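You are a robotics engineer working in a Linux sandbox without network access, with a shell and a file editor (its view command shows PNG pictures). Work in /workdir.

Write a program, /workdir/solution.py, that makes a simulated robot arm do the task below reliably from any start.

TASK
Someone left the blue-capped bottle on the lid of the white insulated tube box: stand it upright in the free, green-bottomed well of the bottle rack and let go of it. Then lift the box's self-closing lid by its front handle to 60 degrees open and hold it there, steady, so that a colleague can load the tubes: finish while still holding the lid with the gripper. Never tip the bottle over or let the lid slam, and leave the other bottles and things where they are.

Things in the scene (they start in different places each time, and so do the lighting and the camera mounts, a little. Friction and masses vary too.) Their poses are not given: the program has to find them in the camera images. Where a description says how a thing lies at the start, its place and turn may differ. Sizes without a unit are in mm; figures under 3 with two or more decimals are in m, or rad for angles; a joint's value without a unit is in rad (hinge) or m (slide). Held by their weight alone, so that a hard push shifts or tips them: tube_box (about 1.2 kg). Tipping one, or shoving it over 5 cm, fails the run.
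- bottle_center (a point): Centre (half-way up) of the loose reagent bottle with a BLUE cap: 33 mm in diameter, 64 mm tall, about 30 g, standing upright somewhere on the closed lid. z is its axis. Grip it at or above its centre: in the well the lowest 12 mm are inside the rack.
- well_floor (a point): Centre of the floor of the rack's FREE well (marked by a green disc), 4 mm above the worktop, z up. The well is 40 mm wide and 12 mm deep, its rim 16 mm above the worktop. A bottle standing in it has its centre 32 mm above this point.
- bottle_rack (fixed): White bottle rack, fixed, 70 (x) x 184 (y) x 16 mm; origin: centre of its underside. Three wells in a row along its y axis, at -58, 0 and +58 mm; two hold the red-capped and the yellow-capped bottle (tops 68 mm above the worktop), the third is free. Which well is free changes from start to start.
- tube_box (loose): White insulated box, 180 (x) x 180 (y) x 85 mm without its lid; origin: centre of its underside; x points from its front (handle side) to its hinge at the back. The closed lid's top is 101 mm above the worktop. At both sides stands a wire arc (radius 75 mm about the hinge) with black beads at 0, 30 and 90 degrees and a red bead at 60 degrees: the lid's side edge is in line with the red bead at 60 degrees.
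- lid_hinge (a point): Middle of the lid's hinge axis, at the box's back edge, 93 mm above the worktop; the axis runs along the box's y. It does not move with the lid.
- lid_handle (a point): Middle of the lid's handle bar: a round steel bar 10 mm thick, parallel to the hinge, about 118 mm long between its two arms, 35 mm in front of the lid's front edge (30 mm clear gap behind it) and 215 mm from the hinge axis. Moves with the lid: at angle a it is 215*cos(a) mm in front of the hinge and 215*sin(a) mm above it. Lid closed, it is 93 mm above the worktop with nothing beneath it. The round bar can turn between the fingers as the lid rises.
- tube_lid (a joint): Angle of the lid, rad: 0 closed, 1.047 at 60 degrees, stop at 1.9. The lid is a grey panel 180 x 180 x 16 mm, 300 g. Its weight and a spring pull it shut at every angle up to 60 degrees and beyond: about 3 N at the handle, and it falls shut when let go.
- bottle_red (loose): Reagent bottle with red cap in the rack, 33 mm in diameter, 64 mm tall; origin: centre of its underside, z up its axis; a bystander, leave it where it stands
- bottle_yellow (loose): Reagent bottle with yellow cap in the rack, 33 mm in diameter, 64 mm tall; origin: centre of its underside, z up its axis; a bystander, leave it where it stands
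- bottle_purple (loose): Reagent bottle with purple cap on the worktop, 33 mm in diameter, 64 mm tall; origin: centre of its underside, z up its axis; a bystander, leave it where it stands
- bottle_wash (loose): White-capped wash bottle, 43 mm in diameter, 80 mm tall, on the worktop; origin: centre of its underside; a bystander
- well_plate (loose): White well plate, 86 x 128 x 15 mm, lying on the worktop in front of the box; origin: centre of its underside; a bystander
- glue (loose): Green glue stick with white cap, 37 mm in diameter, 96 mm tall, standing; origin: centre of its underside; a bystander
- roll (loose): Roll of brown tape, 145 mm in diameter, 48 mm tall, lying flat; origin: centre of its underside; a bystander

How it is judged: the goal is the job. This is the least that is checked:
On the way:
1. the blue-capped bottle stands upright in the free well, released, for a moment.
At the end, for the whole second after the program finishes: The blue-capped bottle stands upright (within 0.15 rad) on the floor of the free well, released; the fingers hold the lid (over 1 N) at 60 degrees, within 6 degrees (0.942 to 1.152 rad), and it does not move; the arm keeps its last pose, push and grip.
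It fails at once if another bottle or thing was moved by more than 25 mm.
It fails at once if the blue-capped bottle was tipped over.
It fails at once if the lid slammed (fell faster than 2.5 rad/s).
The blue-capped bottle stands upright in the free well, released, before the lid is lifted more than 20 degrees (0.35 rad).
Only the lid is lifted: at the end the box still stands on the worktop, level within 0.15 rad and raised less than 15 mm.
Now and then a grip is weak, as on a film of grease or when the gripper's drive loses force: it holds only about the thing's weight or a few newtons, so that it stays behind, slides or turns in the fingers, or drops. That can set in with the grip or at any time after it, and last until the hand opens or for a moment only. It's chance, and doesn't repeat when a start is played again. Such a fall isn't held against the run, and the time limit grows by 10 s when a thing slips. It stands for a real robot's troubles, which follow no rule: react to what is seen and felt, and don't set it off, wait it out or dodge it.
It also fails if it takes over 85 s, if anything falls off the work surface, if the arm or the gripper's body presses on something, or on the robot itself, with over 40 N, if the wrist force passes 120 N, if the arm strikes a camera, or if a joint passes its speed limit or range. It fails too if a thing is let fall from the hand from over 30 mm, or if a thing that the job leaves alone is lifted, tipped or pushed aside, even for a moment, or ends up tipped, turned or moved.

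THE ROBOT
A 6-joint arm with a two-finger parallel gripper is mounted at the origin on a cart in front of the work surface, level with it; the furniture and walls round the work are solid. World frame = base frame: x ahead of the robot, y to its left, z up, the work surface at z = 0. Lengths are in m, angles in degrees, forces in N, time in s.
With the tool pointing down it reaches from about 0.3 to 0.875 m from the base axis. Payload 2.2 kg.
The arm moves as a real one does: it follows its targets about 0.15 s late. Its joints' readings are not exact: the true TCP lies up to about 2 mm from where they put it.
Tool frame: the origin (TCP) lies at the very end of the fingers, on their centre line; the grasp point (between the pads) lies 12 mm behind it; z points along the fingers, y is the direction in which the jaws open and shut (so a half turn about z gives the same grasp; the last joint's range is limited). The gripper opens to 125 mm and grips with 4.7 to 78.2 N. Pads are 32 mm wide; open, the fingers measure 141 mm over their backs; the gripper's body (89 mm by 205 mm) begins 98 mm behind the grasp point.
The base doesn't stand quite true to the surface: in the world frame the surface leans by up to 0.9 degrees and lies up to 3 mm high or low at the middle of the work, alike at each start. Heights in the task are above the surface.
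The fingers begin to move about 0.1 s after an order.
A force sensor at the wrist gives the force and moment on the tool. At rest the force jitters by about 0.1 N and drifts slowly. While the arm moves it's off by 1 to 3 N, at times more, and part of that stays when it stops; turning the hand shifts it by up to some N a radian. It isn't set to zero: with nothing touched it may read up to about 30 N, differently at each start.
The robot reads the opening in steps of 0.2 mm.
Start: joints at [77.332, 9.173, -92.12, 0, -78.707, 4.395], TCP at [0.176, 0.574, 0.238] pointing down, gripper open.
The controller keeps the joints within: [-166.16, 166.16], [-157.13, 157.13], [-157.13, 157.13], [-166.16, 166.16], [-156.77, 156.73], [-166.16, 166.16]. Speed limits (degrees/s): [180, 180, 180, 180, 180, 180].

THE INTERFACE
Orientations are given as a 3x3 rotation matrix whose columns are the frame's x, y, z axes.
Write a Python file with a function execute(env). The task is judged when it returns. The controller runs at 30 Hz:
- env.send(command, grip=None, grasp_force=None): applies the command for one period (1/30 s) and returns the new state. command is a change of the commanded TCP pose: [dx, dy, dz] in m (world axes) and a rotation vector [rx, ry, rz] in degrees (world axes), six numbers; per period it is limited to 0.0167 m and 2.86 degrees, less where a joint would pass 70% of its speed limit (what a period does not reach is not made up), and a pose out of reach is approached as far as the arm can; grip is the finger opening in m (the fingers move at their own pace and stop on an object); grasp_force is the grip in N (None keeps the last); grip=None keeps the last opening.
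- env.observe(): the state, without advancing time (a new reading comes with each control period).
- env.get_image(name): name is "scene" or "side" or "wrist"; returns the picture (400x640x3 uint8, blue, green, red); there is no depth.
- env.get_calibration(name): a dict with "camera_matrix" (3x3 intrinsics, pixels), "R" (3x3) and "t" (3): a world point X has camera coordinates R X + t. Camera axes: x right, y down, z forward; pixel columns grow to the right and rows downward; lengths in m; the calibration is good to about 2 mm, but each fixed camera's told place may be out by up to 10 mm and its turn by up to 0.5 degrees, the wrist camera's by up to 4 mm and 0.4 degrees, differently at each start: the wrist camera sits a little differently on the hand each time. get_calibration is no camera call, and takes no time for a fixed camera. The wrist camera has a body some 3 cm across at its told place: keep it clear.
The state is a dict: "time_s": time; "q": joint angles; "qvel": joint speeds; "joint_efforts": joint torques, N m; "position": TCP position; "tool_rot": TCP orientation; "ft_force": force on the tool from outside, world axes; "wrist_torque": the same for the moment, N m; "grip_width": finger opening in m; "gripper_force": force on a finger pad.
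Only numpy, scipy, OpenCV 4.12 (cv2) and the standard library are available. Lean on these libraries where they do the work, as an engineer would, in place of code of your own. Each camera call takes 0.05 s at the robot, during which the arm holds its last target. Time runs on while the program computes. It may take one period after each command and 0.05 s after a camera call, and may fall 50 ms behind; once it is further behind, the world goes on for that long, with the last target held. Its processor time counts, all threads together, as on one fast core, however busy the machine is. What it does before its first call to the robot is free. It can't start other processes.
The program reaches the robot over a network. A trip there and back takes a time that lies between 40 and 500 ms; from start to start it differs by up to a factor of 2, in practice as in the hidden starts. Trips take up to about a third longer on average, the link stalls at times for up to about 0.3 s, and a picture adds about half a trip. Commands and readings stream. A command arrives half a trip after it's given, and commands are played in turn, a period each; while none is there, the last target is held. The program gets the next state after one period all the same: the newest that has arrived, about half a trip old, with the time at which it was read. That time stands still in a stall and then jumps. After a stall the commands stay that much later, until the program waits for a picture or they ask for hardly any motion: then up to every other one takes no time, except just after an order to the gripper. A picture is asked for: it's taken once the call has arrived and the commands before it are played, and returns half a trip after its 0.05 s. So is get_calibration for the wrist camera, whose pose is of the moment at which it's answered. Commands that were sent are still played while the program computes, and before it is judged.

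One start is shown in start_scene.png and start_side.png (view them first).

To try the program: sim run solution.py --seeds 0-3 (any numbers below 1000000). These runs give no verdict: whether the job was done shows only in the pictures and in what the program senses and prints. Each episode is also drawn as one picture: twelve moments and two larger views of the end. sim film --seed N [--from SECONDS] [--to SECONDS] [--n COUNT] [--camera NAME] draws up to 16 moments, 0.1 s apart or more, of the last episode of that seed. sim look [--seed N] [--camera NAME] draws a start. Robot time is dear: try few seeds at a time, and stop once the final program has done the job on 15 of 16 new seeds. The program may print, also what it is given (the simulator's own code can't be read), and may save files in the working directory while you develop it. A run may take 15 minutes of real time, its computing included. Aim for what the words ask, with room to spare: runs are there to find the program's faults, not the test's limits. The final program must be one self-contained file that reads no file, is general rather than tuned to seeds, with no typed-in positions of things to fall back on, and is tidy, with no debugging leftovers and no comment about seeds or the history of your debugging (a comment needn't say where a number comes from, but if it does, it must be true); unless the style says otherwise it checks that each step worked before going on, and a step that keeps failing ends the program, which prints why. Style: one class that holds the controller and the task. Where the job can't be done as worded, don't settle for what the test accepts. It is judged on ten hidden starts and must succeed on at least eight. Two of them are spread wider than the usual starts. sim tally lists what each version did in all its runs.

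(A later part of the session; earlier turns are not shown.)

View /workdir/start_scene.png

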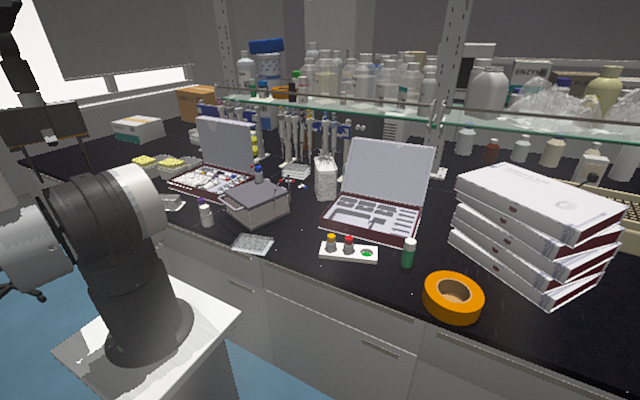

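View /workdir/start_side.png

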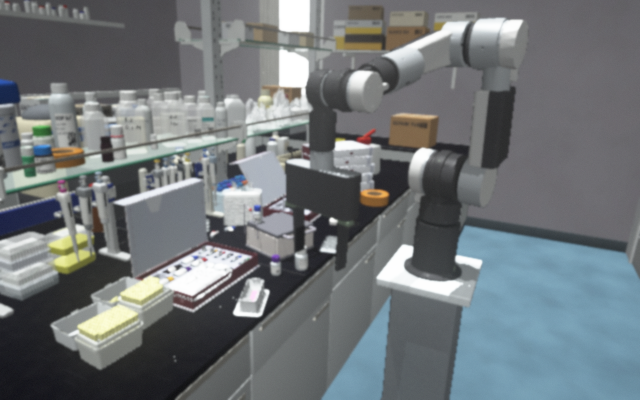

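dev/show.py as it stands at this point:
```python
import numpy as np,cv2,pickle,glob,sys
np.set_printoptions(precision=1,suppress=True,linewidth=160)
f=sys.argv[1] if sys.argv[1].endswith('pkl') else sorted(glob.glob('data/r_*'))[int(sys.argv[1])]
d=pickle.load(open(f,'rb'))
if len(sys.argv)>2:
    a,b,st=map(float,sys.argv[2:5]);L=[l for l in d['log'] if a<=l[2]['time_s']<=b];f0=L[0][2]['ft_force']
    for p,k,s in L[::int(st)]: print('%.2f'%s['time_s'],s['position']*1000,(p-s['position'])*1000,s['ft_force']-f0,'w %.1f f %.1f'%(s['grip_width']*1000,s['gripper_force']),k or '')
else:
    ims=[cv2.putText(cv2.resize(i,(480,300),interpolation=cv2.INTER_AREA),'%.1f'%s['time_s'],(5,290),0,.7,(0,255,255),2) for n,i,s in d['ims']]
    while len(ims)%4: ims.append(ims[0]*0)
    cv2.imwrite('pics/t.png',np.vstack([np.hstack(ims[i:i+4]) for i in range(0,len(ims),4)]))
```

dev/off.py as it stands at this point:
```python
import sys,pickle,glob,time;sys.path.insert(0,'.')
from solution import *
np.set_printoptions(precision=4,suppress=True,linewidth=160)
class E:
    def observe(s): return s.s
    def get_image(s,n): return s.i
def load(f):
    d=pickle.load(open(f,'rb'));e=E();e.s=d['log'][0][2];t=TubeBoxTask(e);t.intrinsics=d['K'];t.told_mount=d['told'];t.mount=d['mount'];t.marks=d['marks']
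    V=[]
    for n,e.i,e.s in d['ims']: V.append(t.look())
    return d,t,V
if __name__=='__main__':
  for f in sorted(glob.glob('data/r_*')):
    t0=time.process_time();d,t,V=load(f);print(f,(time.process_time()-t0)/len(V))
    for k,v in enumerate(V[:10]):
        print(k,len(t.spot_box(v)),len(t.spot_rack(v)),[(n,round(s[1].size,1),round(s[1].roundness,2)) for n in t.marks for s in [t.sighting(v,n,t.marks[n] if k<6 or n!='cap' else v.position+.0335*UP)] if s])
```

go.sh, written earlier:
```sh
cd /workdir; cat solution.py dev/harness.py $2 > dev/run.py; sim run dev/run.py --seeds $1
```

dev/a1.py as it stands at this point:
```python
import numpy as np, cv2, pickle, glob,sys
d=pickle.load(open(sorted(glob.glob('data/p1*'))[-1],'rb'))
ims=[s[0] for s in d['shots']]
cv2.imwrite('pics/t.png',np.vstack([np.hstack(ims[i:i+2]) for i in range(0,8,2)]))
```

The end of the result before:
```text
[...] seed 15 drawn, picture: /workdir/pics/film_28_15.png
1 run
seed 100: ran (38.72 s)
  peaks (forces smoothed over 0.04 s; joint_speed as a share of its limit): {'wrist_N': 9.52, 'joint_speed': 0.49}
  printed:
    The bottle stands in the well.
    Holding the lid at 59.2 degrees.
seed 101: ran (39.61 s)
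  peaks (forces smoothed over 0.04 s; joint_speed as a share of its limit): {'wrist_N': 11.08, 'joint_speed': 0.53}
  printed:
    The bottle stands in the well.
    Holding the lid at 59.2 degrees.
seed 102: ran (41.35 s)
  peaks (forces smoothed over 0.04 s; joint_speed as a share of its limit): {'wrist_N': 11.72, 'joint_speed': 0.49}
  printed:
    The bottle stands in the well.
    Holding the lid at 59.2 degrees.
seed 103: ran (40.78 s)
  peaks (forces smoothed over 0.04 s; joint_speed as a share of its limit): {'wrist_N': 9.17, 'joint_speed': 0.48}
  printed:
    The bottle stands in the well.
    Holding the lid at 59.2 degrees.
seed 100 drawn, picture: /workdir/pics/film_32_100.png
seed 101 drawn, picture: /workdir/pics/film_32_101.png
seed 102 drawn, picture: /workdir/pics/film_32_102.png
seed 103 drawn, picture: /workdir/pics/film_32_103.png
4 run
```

```bash
cd /workdir; cat > dev/ends.py <<'E'
import sys,glob,cv2,numpy as np,os
o=[]
for s in sys.argv[1:]:
    f=max(glob.glob('pics/film_*_%s.png'%s),key=os.path.getmtime);im=cv2.imread(f)
    a=cv2.resize(im[450:675,900:1200][80:180,70:230],(480,300),interpolation=2)
    b=cv2.resize(im[675:,600:][150:350,150:400],(375,300),interpolation=2)
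    o.append(cv2.putText(np.hstack([a,b]),s,(5,25),0,.8,(0,255,255),2))
cv2.imwrite('pics/t.png',np.vstack([np.hstack(o[i:i+2]) for i in range(0,len(o),2)]))
E
python3 dev/ends.py 100 101 102 103
```

View /workdir/pics/t.png

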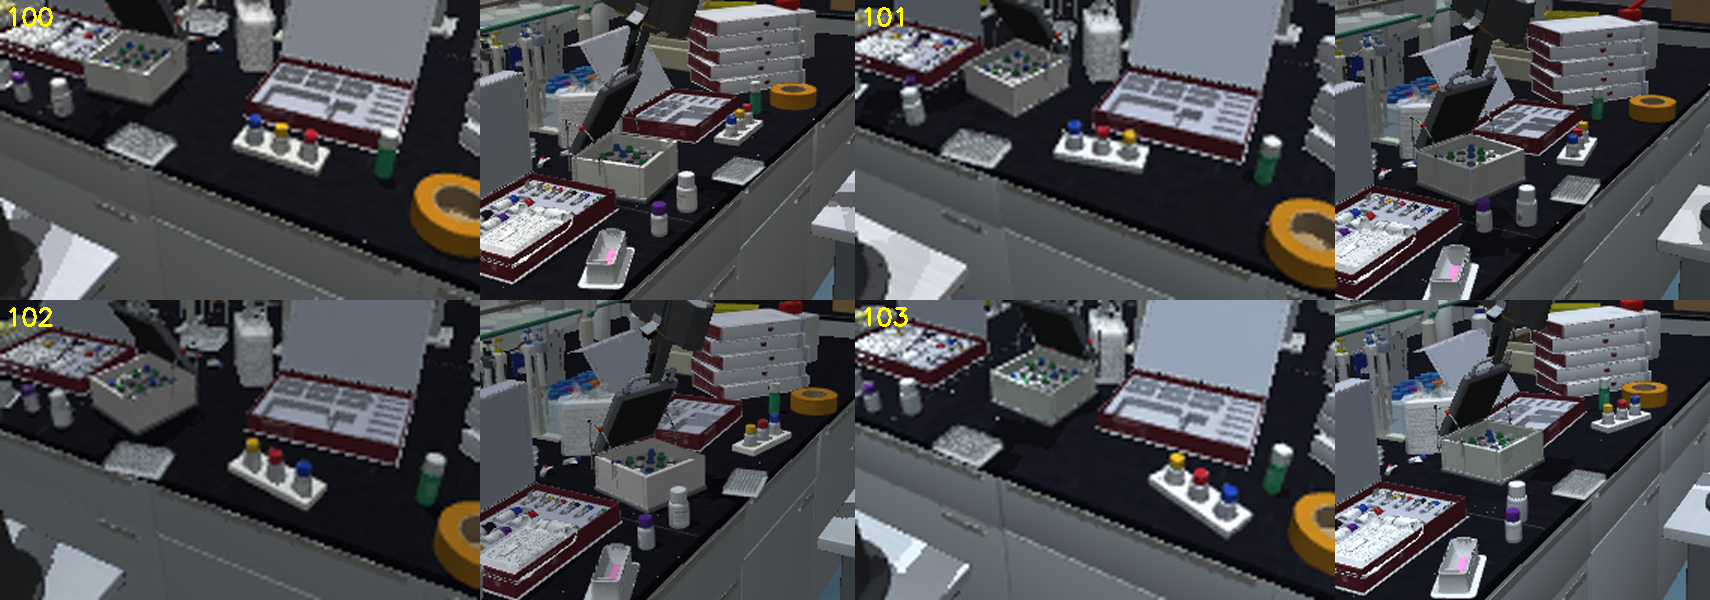

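```bash
cd /workdir; sim run solution.py --seeds 104-109 | grep -v drawn; python3 dev/ends.py 104 105 106 107 108 109
```

View /workdir/pics/t.png

```text
seed 104: ran (41.48 s)
  peaks (forces smoothed over 0.04 s; joint_speed as a share of its limit): {'wrist_N': 13.21, 'joint_speed': 0.5}
  printed:
    The bottle stands in the well.
    Holding the lid at 59.2 degrees.
seed 105: ran (40.08 s)
  peaks (forces smoothed over 0.04 s; joint_speed as a share of its limit): {'wrist_N': 11.78, 'joint_speed': 0.49}
  printed:
    The bottle stands in the well.
    Holding the lid at 59.4 degrees.
seed 106: ran (36.51 s)
  peaks (forces smoothed over 0.04 s; joint_speed as a share of its limit): {'wrist_N': 9.76, 'joint_speed': 0.48}
  printed:
    The bottle lies on its side.
    Stopped: the fallen bottle lies too close to other things to be gripped.
seed 107: ran (39.02 s)
  peaks (forces smoothed over 0.04 s; joint_speed as a share of its limit): {'wrist_N': 9.46, 'joint_speed': 0.54}
  printed:
    The bottle stands in the well.
    Holding the lid at 59.0 degrees.
seed 108: ran (40.28 s)
  peaks (forces smoothed over 0.04 s; joint_speed as a share of its limit): {'wrist_N': 10.82, 'joint_speed': 0.49}
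  printed:
    The bottle stands in the well.
    Holding the lid at 59.0 degrees.
seed 109: ran (38.72 s)
  peaks (forces smoothed over 0.04 s; joint_speed as a share of its limit): {'wrist_N': 12.42, 'joint_speed': 0.49}
  printed:
    The bottle stands in the well.
    Holding the lid at 59.5 degrees.
6 run
```

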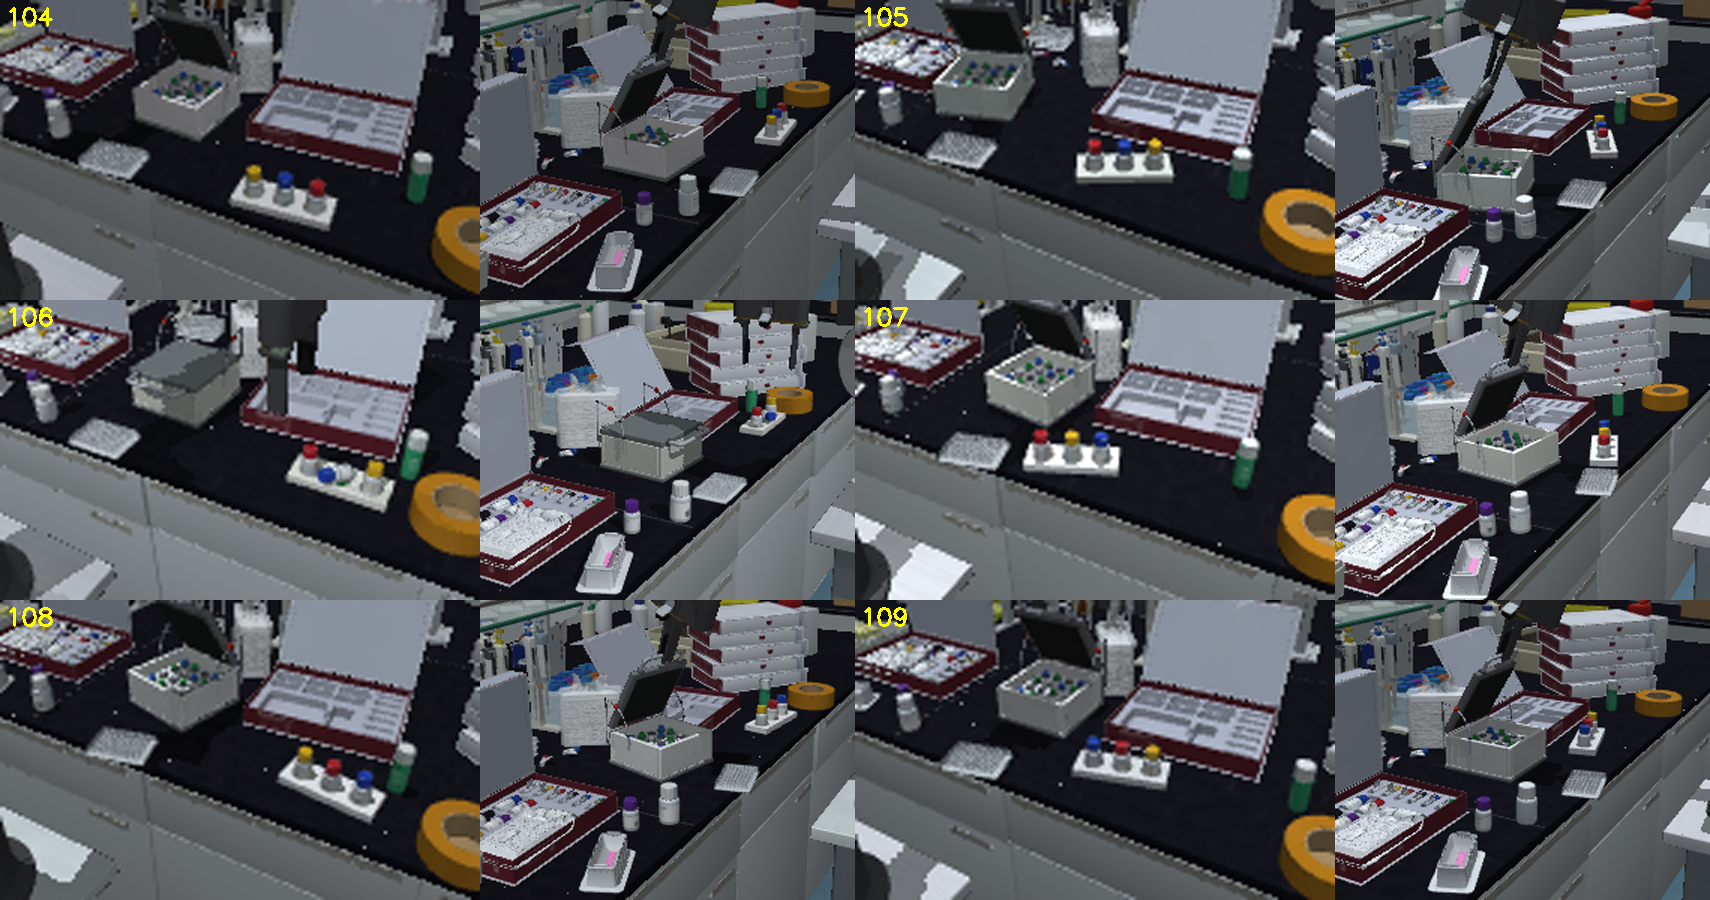

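```bash
cd /workdir; sim film --seed 106 --from 16 --to 31 --n 16 --camera wrist
```

View /workdir/pics/part_7_106.png

```text
picture: /workdir/pics/part_7_106.png
```

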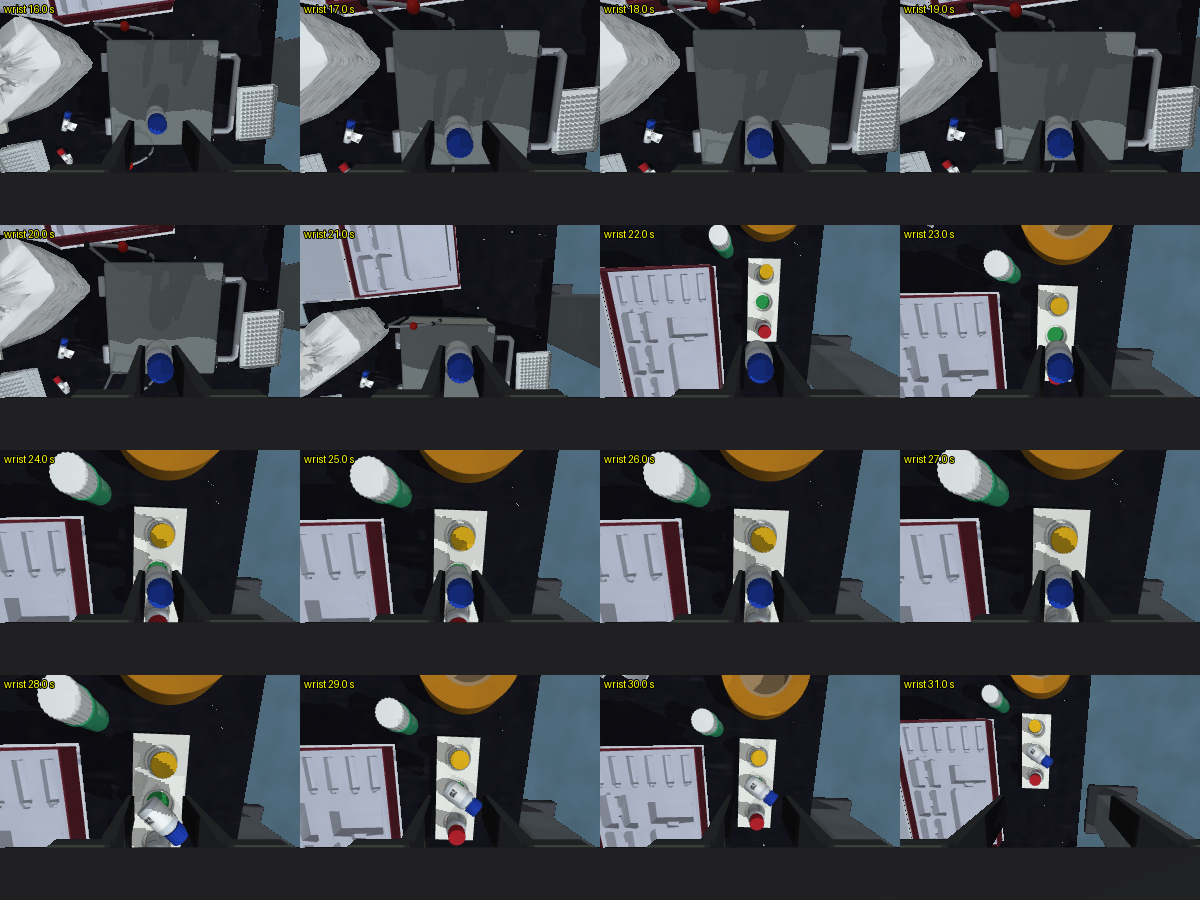

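```bash
cd /workdir; sim film --seed 106 --from 26.5 --to 28.0 --n 16 --camera wrist; sh dev/go.sh 106;  python3 dev/show.py -1 24 29 2
```

View /workdir/pics/part_8_106.png

```text
picture: /workdir/pics/part_8_106.png
seed 106: ran (44.79 s, 0.05 s of it while the program computed)
  peaks (forces smoothed over 0.04 s; joint_speed as a share of its limit): {'wrist_N': 9.92, 'joint_speed': 0.48}
  printed:
      [18.1] held_cap [-0.0008  0.0003 -0.0335]
      [19.4] held_cap [-0.0009  0.0001 -0.0335]
      [21.7] lower_until_touch -3.3
    The grip on the bottle did not hold.
      [26.0] held_cap [-0.0002  0.0008 -0.0335]
      [27.2] held_cap [-0.0003  0.0008 -0.0335]
      [32.0] held_cap [-0.0058  0.0013 -0.0239]
      [34.9] lower_until_touch 3.4
      [35.2] held_cap [-0.0073  0.0015 -0.0219]
      [41.2] triangulate_cap [ 0.4566 -0.3911  0.0384]
      [43.0] find_bottle (array([ 0.4568, -0.3909,  0.0384]), array([ 0.6539, -0.7566, -0.    ]))
    The bottle lies on its side.
    Stopped: the fallen bottle lies too close to other things to be gripped
    'NoneType' object is not subscriptable
    data/r_218794224.pkl t=43.4 mount [-1.6285 -0.8114  0.6072] yaws -4 2
seed 106 drawn, picture: /workdir/pics/film_39_106.png
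1 run
24.01 [626.4  31.6 191.7] [ -0.3   0.4 -15.8] [0. 0. 0.] w 57.9 f 0.0 
24.07 [626.4  31.6 191.6] [ -0.4   0.5 -22.8] [ 0.   0.1 -0.3] w 57.9 f 0.0 
24.15 [627.   31.6 191.5] [ -1.1   0.4 -30.3] [-0.3 -0.5  0.3] w 57.9 f 0.0 
24.21 [628.3  31.8 189.9] [ -2.6   0.3 -36.5] [ 0.3 -0.7  0.9] w 57.9 f 0.0 
24.28 [627.9  31.8 183.9] [ -2.3   0.3 -38.1] [ 0.7 -0.5  0.7] w 57.9 f 0.0 
24.35 [626.8  31.6 176.4] [ -1.3   0.5 -37.7] [-1.1  0.7 -0.5] w 57.9 f 0.0 
24.41 [626.2  31.6 169.7] [ -0.9   0.6 -37.1] [-0.9  0.1  0.5] w 57.9 f 0.0 
24.48 [625.8  31.5 160.8] [ -0.6   0.7 -33.1] [-0.2  0.3 -0.4] w 57.9 f 0.0 
24.54 [625.6  31.5 154. ] [ -0.4   0.7 -29.5] [ 0.1  0.  -0.9] w 57.9 f 0.0 
24.61 [625.4  31.5 146.5] [ -0.2   0.7 -23.1] [0.2 0.6 0.7] w 57.9 f 0.0 
24.68 [625.2  31.4 139.5] [  0.    0.7 -16.1] [0.  0.6 0.4] w 57.9 f 0.0 
24.73 [625.   31.4 134.2] [  0.2   0.8 -10.8] [-0.2  0.7 -0.3] w 57.9 f 0.0 
24.82 [624.8  31.4 128.3] [ 0.4  0.8 -5. ] [-0.5  0.4 -0.2] w 57.9 f 0.0 
24.88 [624.7  31.4 125.8] [ 0.4  0.8 -2.4] [ 0.2  0.3 -1.2] w 57.9 f 0.0 
24.94 [624.9  31.4 124.6] [ 0.3  0.8 -1.2] [ 0.2  0.  -0.7] w 57.9 f 0.0 
25.01 [625.4  31.5 124.5] [-0.2  0.7 -1.2] [ 0.2 -0.1 -0.5] w 57.9 f 0.0 
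25.07 [625.7  31.5 124.6] [-0.5  0.7 -1.3] [ 0.1  0.1 -0.1] w 57.9 f 0.0 
25.14 [625.7  31.5 124.5] [-0.5  0.7 -1.2] [ 0.   0.  -0.1] w 57.9 f 0.0 {'grip': 0.0, 'grasp_force': 20.0}
25.21 [625.6  31.7 124.4] [-0.4  0.5 -1.1] [0.2 0.3 0.2] w 57.9 f 0.0 
25.27 [625.5  31.8 124.3] [-0.3  0.4 -1. ] [ 0.1 -0.  -0.2] w 57.9 f 0.0 
25.34 [625.4  31.8 124.2] [-0.2  0.4 -0.8] [ 0.1 -0.1 -0. ] w 57.9 f 0.0 
25.42 [625.3  31.8 124.1] [-0.1  0.4 -0.7] [ 0.2  0.1 -0.3] w 57.7 f 0.0 
25.47 [625.3  31.8 124. ] [-0.1  0.4 -0.6] [-0.  0. -0.] w 50.4 f 0.0 
25.55 [625.2  31.8 123.9] [-0.1  0.4 -0.6] [ 0.3 -0.   0.1] w 31.9 f 20.2 
25.62 [625.2  31.8 123.9] [-0.1  0.4 -0.6] [ 0.1  0.  -0.2] w 31.9 f 20.0 
25.68 [625.2  31.8 123.9] [-0.   0.4 -0.5] [-0.1  0.  -0.1] w 31.9 f 20.0 
26.08 [625.2  31.8 123.9] [-0.1  0.3  0.7] [ 0.  -0.   0.1] w 31.9 f 20.0 
26.14 [625.2  31.8 123.9] [-0.1  0.4  3.7] [ 0.1 -0.  -0. ] w 31.9 f 20.0 
26.22 [625.2  31.8 123.9] [-0.1  0.4  7.2] [-0.1 -0.1  0.2] w 31.9 f 20.0 
26.28 [625.2  31.8 123.9] [-0.1  0.4 10.2] [ 0.1 -0.1  0.1] w 31.9 f 20.0 
26.34 [625.2  31.8 123.9] [-0.1  0.4 11.5] [-0.  -0.   0.3] w 31.9 f 20.0 
26.41 [624.6  31.8 124.1] [ 0.5  0.4 11.3] [ 0.3  0.5 -0.7] w 31.9 f 20.0 
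26.48 [622.9  31.6 125.6] [2.3 0.6 9.7] [-0.8  0.4 -0.9] w 31.9 f 20.0 
26.54 [623.6  31.7 129.4] [1.6 0.5 5.9] [ 0.  -0.3 -0.7] w 31.9 f 20.0 
26.62 [625.3  31.9 133.7] [-0.1  0.3  1.7] [ 0.3 -0.4  0.3] w 31.9 f 20.0 
26.68 [625.7  32.  135.3] [-0.6  0.2  0.1] [ 0.1 -0.2 -0.4] w 31.9 f 20.0 
26.75 [625.2  31.9 135.4] [-0.   0.2 -0. ] [-0.2  0.1 -0.3] w 31.9 f 20.0 
26.82 [624.8  31.9 135.3] [0.3 0.3 0.1] [ 0.   0.1 -0.8] w 31.9 f 20.0 
27.21 [625.1  31.9 135.7] [0.1 0.3 0.3] [-0.  -0.  -0.8] w 31.9 f 20.0 
27.26 [625.1  31.9 135.7] [0.  0.3 4.8] [ 0.3  0.2 -0.6] w 31.9 f 20.0 
27.33 [625.2  31.9 135.7] [ 0.   0.3 12.9] [ 0.1  0.  -0.4] w 31.9 f 20.0 
27.41 [625.1  31.9 135.7] [ 0.   0.3 23.5] [ 0.1  0.  -0.7] w 31.9 f 20.0 
27.48 [624.9  31.9 136.1] [ 0.3  0.3 35.3] [ 0.3  0.1 -1.1] w 31.9 f 20.0 
27.52 [624.3  31.8 137.3] [ 0.8  0.3 46.8] [-0.4  0.4 -1.8] w 31.9 f 20.0 
27.60 [623.7  31.8 142.3] [ 1.4  0.4 53.9] [ 0.4  0.1 -2.4] w 31.9 f 20.0 
27.67 [624.2  31.8 150.7] [ 1.   0.4 56.1] [ 0.2 -0.6 -2.2] w 31.9 f 20.0 
27.67 [624.2  31.8 150.7] [ 1.   0.4 64.2] [ 0.2 -0.6 -2.2] w 31.9 f 20.0 
27.67 [624.2  31.8 150.7] [ 1.   0.4 68.7] [ 0.2 -0.6 -2.2] w 31.9 f 20.0 
27.87 [626.4  32.1 186.6] [-1.4 -0.2 33.4] [-0.8 -0.3 -0. ] w 31.9 f 20.0 
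27.94 [628.2  32.3 196. ] [-3.9 -2.9 24. ] [ 0.9 -0.2  2.4] w 31.9 f 20.0 
28.01 [626.   32.1 198.4] [-3.2 -7.7 21.6] [-0.4  0.1 -1.3] w 31.9 f 20.0 
28.07 [623.4  31.7 202.5] [ -2.8 -14.4  17.5] [-2.4  0.5 -2.5] w 31.9 f 20.0 
28.14 [624.6  31.9 210.5] [ -6.8 -23.7   9.5] [-0.2  1.5 -0.2] w 31.9 f 20.0 
28.19 [626.   32.  216.1] [-11.6 -34.9   3.9] [0.1 0.4 0.8] w 31.9 f 20.0 
28.27 [626.3  31.9 220.2] [-15.9 -47.5  -0.2] [0.7 0.2 0.4] w 31.9 f 20.0 
28.33 [625.   31.2 220.3] [-18.9 -61.1  -0.3] [-0.3  1.5 -1.1] w 31.9 f 20.0 
28.39 [624.4  28.  220.7] [-23.2 -73.6  -0.7] [ 0.6 -0.1 -1.1] w 31.9 f 20.0 
28.48 [622.   20.3 221.1] [-25.9 -82.8  -1.1] [ 0.8  0.5 -0.3] w 31.9 f 20.0 
28.53 [619.1  12.8 220.8] [-28.6 -93.3  -0.8] [-0.3  0.  -0.4] w 31.9 f 20.0 
28.59 [615.9   3.8 220.6] [ -31.2 -103.1   -0.6] [-0.3  0.6 -0.8] w 31.9 f 20.0 
28.67 [611.8  -9.7 220.6] [ -33.1 -109.2   -0.6] [ 1.2  1.  -1. ] w 31.9 f 20.0 
28.73 [607.8 -23.2 220.8] [ -35.3 -115.9   -0.8] [ 0.9  1.9 -0.3] w 31.9 f 20.0 
28.79 [603.9 -36.2 220.9] [ -37.8 -123.6   -0.9] [ 1.3  0.6 -1.2] w 31.9 f 20.0 
28.88 [597.8 -56.3 221. ] [ -38.  -124.2   -1. ] [ 0.5 -0.1 -1.2] w 31.9 f 20.0 
28.93 [593.1 -71.5 221.1] [ -39.8 -129.9   -1.1] [ 1.7  0.6 -1.5] w 31.9 f 20.0
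```

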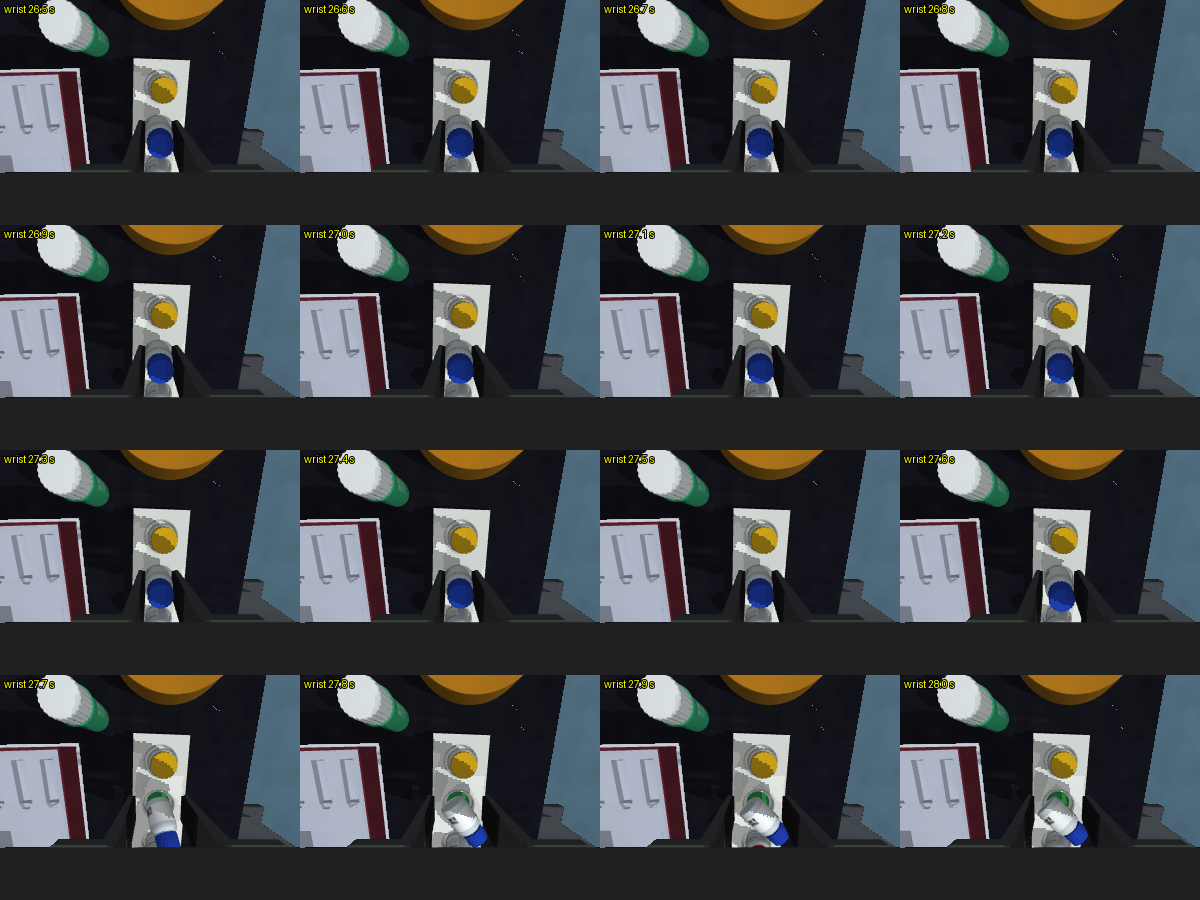

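```bash
cd /workdir; python3 - <<'E'
import sys;sys.path.insert(0,'dev')
from off import *
d,t,V=load('data/r_218794224.pkl')
for k,i in enumerate(d['ims']): print(k,round(i[2]['time_s'],1),end='; ')
print()
for k in (10,11,12): print(V[k].hsv[216:246:2,341].T)
print(np.percentile(V[11].hsv[100:200,400:440].reshape(-1,3),[1,50,99,99.9],axis=0))
print(np.percentile(V[11].hsv[260:290,372:385].reshape(-1,3),[1,50,99,99.9],axis=0))
b=[cv2.resize(d['ims'][k][1][170:310,260:410],None,fx=4,fy=4,interpolation=2) for k in(10,11,12)]
cv2.imwrite('pics/t.png',np.hstack(b))
E
python3 dev/show.py -1 17.5 20 5
```

View /workdir/pics/t.png

```text
0 3.4; 1 5.9; 2 7.8; 3 10.5; 4 13.7; 5 15.2; 6 18.1; 7 19.4; 8 23.6; 9 26.0; 10 27.2; 11 32.0; 12 35.2; 13 37.1; 14 39.6; 15 41.2; 16 43.0; 17 43.4; 
[[110 110 120 115 108 110 108 106 111 114 115 114 114 115 115]
 [  6   6   4  12  20  17  18  19  31 105 124 133 125 130 138]
 [137 136 135 129 130 137 144 146 139 112 111 111 116 114 120]]
[[ 30  30   0 100 110 102 110 105 106 116 115 116 116 115 116]
 [  2   2   2   5  11   8  10  13  22  61  79  80  85  89  99]
 [152 154 152 146 145 152 159 162 152 130 126 130 129 129 132]]
[[150   0  90 100 100 108 111 107 109 117 117 117 116 117 116]
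 [  2   2   2   5  11   8  11  11  17  51  70  72  81  84  90]
 [152 152 152 146 143 151 157 161 161 135 127 127 129 130 131]]
[[  0.      0.     47.   ]
 [128.     17.     57.   ]
 [170.     43.     70.   ]
 [173.     48.001  72.   ]]
[[100.      9.     50.   ]
 [120.     20.     58.   ]
 [135.     31.11   68.   ]
 [135.     33.611  69.   ]]
17.52 [626.5  31.3 124. ] [-0.1  0.7 -0.6] [0. 0. 0.] w 54.8 f 0.0 
17.69 [626.5  31.3 123.9] [-0.1  0.6 -0.5] [-0.1  0.2 -0.1] w 31.9 f 20.0 
18.18 [626.7  31.7 124. ] [-0.3  0.3  0.6] [0.2 0.  0.2] w 32.1 f 9.7 
18.35 [626.7  31.7 124. ] [-0.3  0.3  8.8] [0.2 0.2 0.5] w 32.1 f 9.7 
18.52 [626.   31.6 124.1] [ 0.4  0.4 11.2] [ 0.7 -0.4 -1. ] w 32.1 f 9.7 
18.69 [625.7  31.6 131.8] [0.8 0.4 3.5] [-0.6  0.4 -0.6] w 32.1 f 9.7 
18.85 [626.5  31.7 135.4] [-0.1  0.3 -0. ] [-0.3  0.3 -0.2] w 32.1 f 9.7 
19.40 [626.4  31.7 135.6] [ 0.1  0.3 -0.3] [ 0.1  0.2 -0.6] w 32.1 f 9.7 
19.57 [626.5  31.7 135.9] [-0.1  0.3 -0.6] [-0.1  0.1 -0.6] w 32.1 f 9.7 
19.74 [626.5  31.7 135.9] [-0.1  0.3 -1.9] [-0.1  0.1 -0.7] w 32.1 f 9.7 
19.90 [626.5  31.7 135.9] [-0.1  0.3 -4.1] [-0.3  0.  -0.6] w 32.1 f 9.7
```

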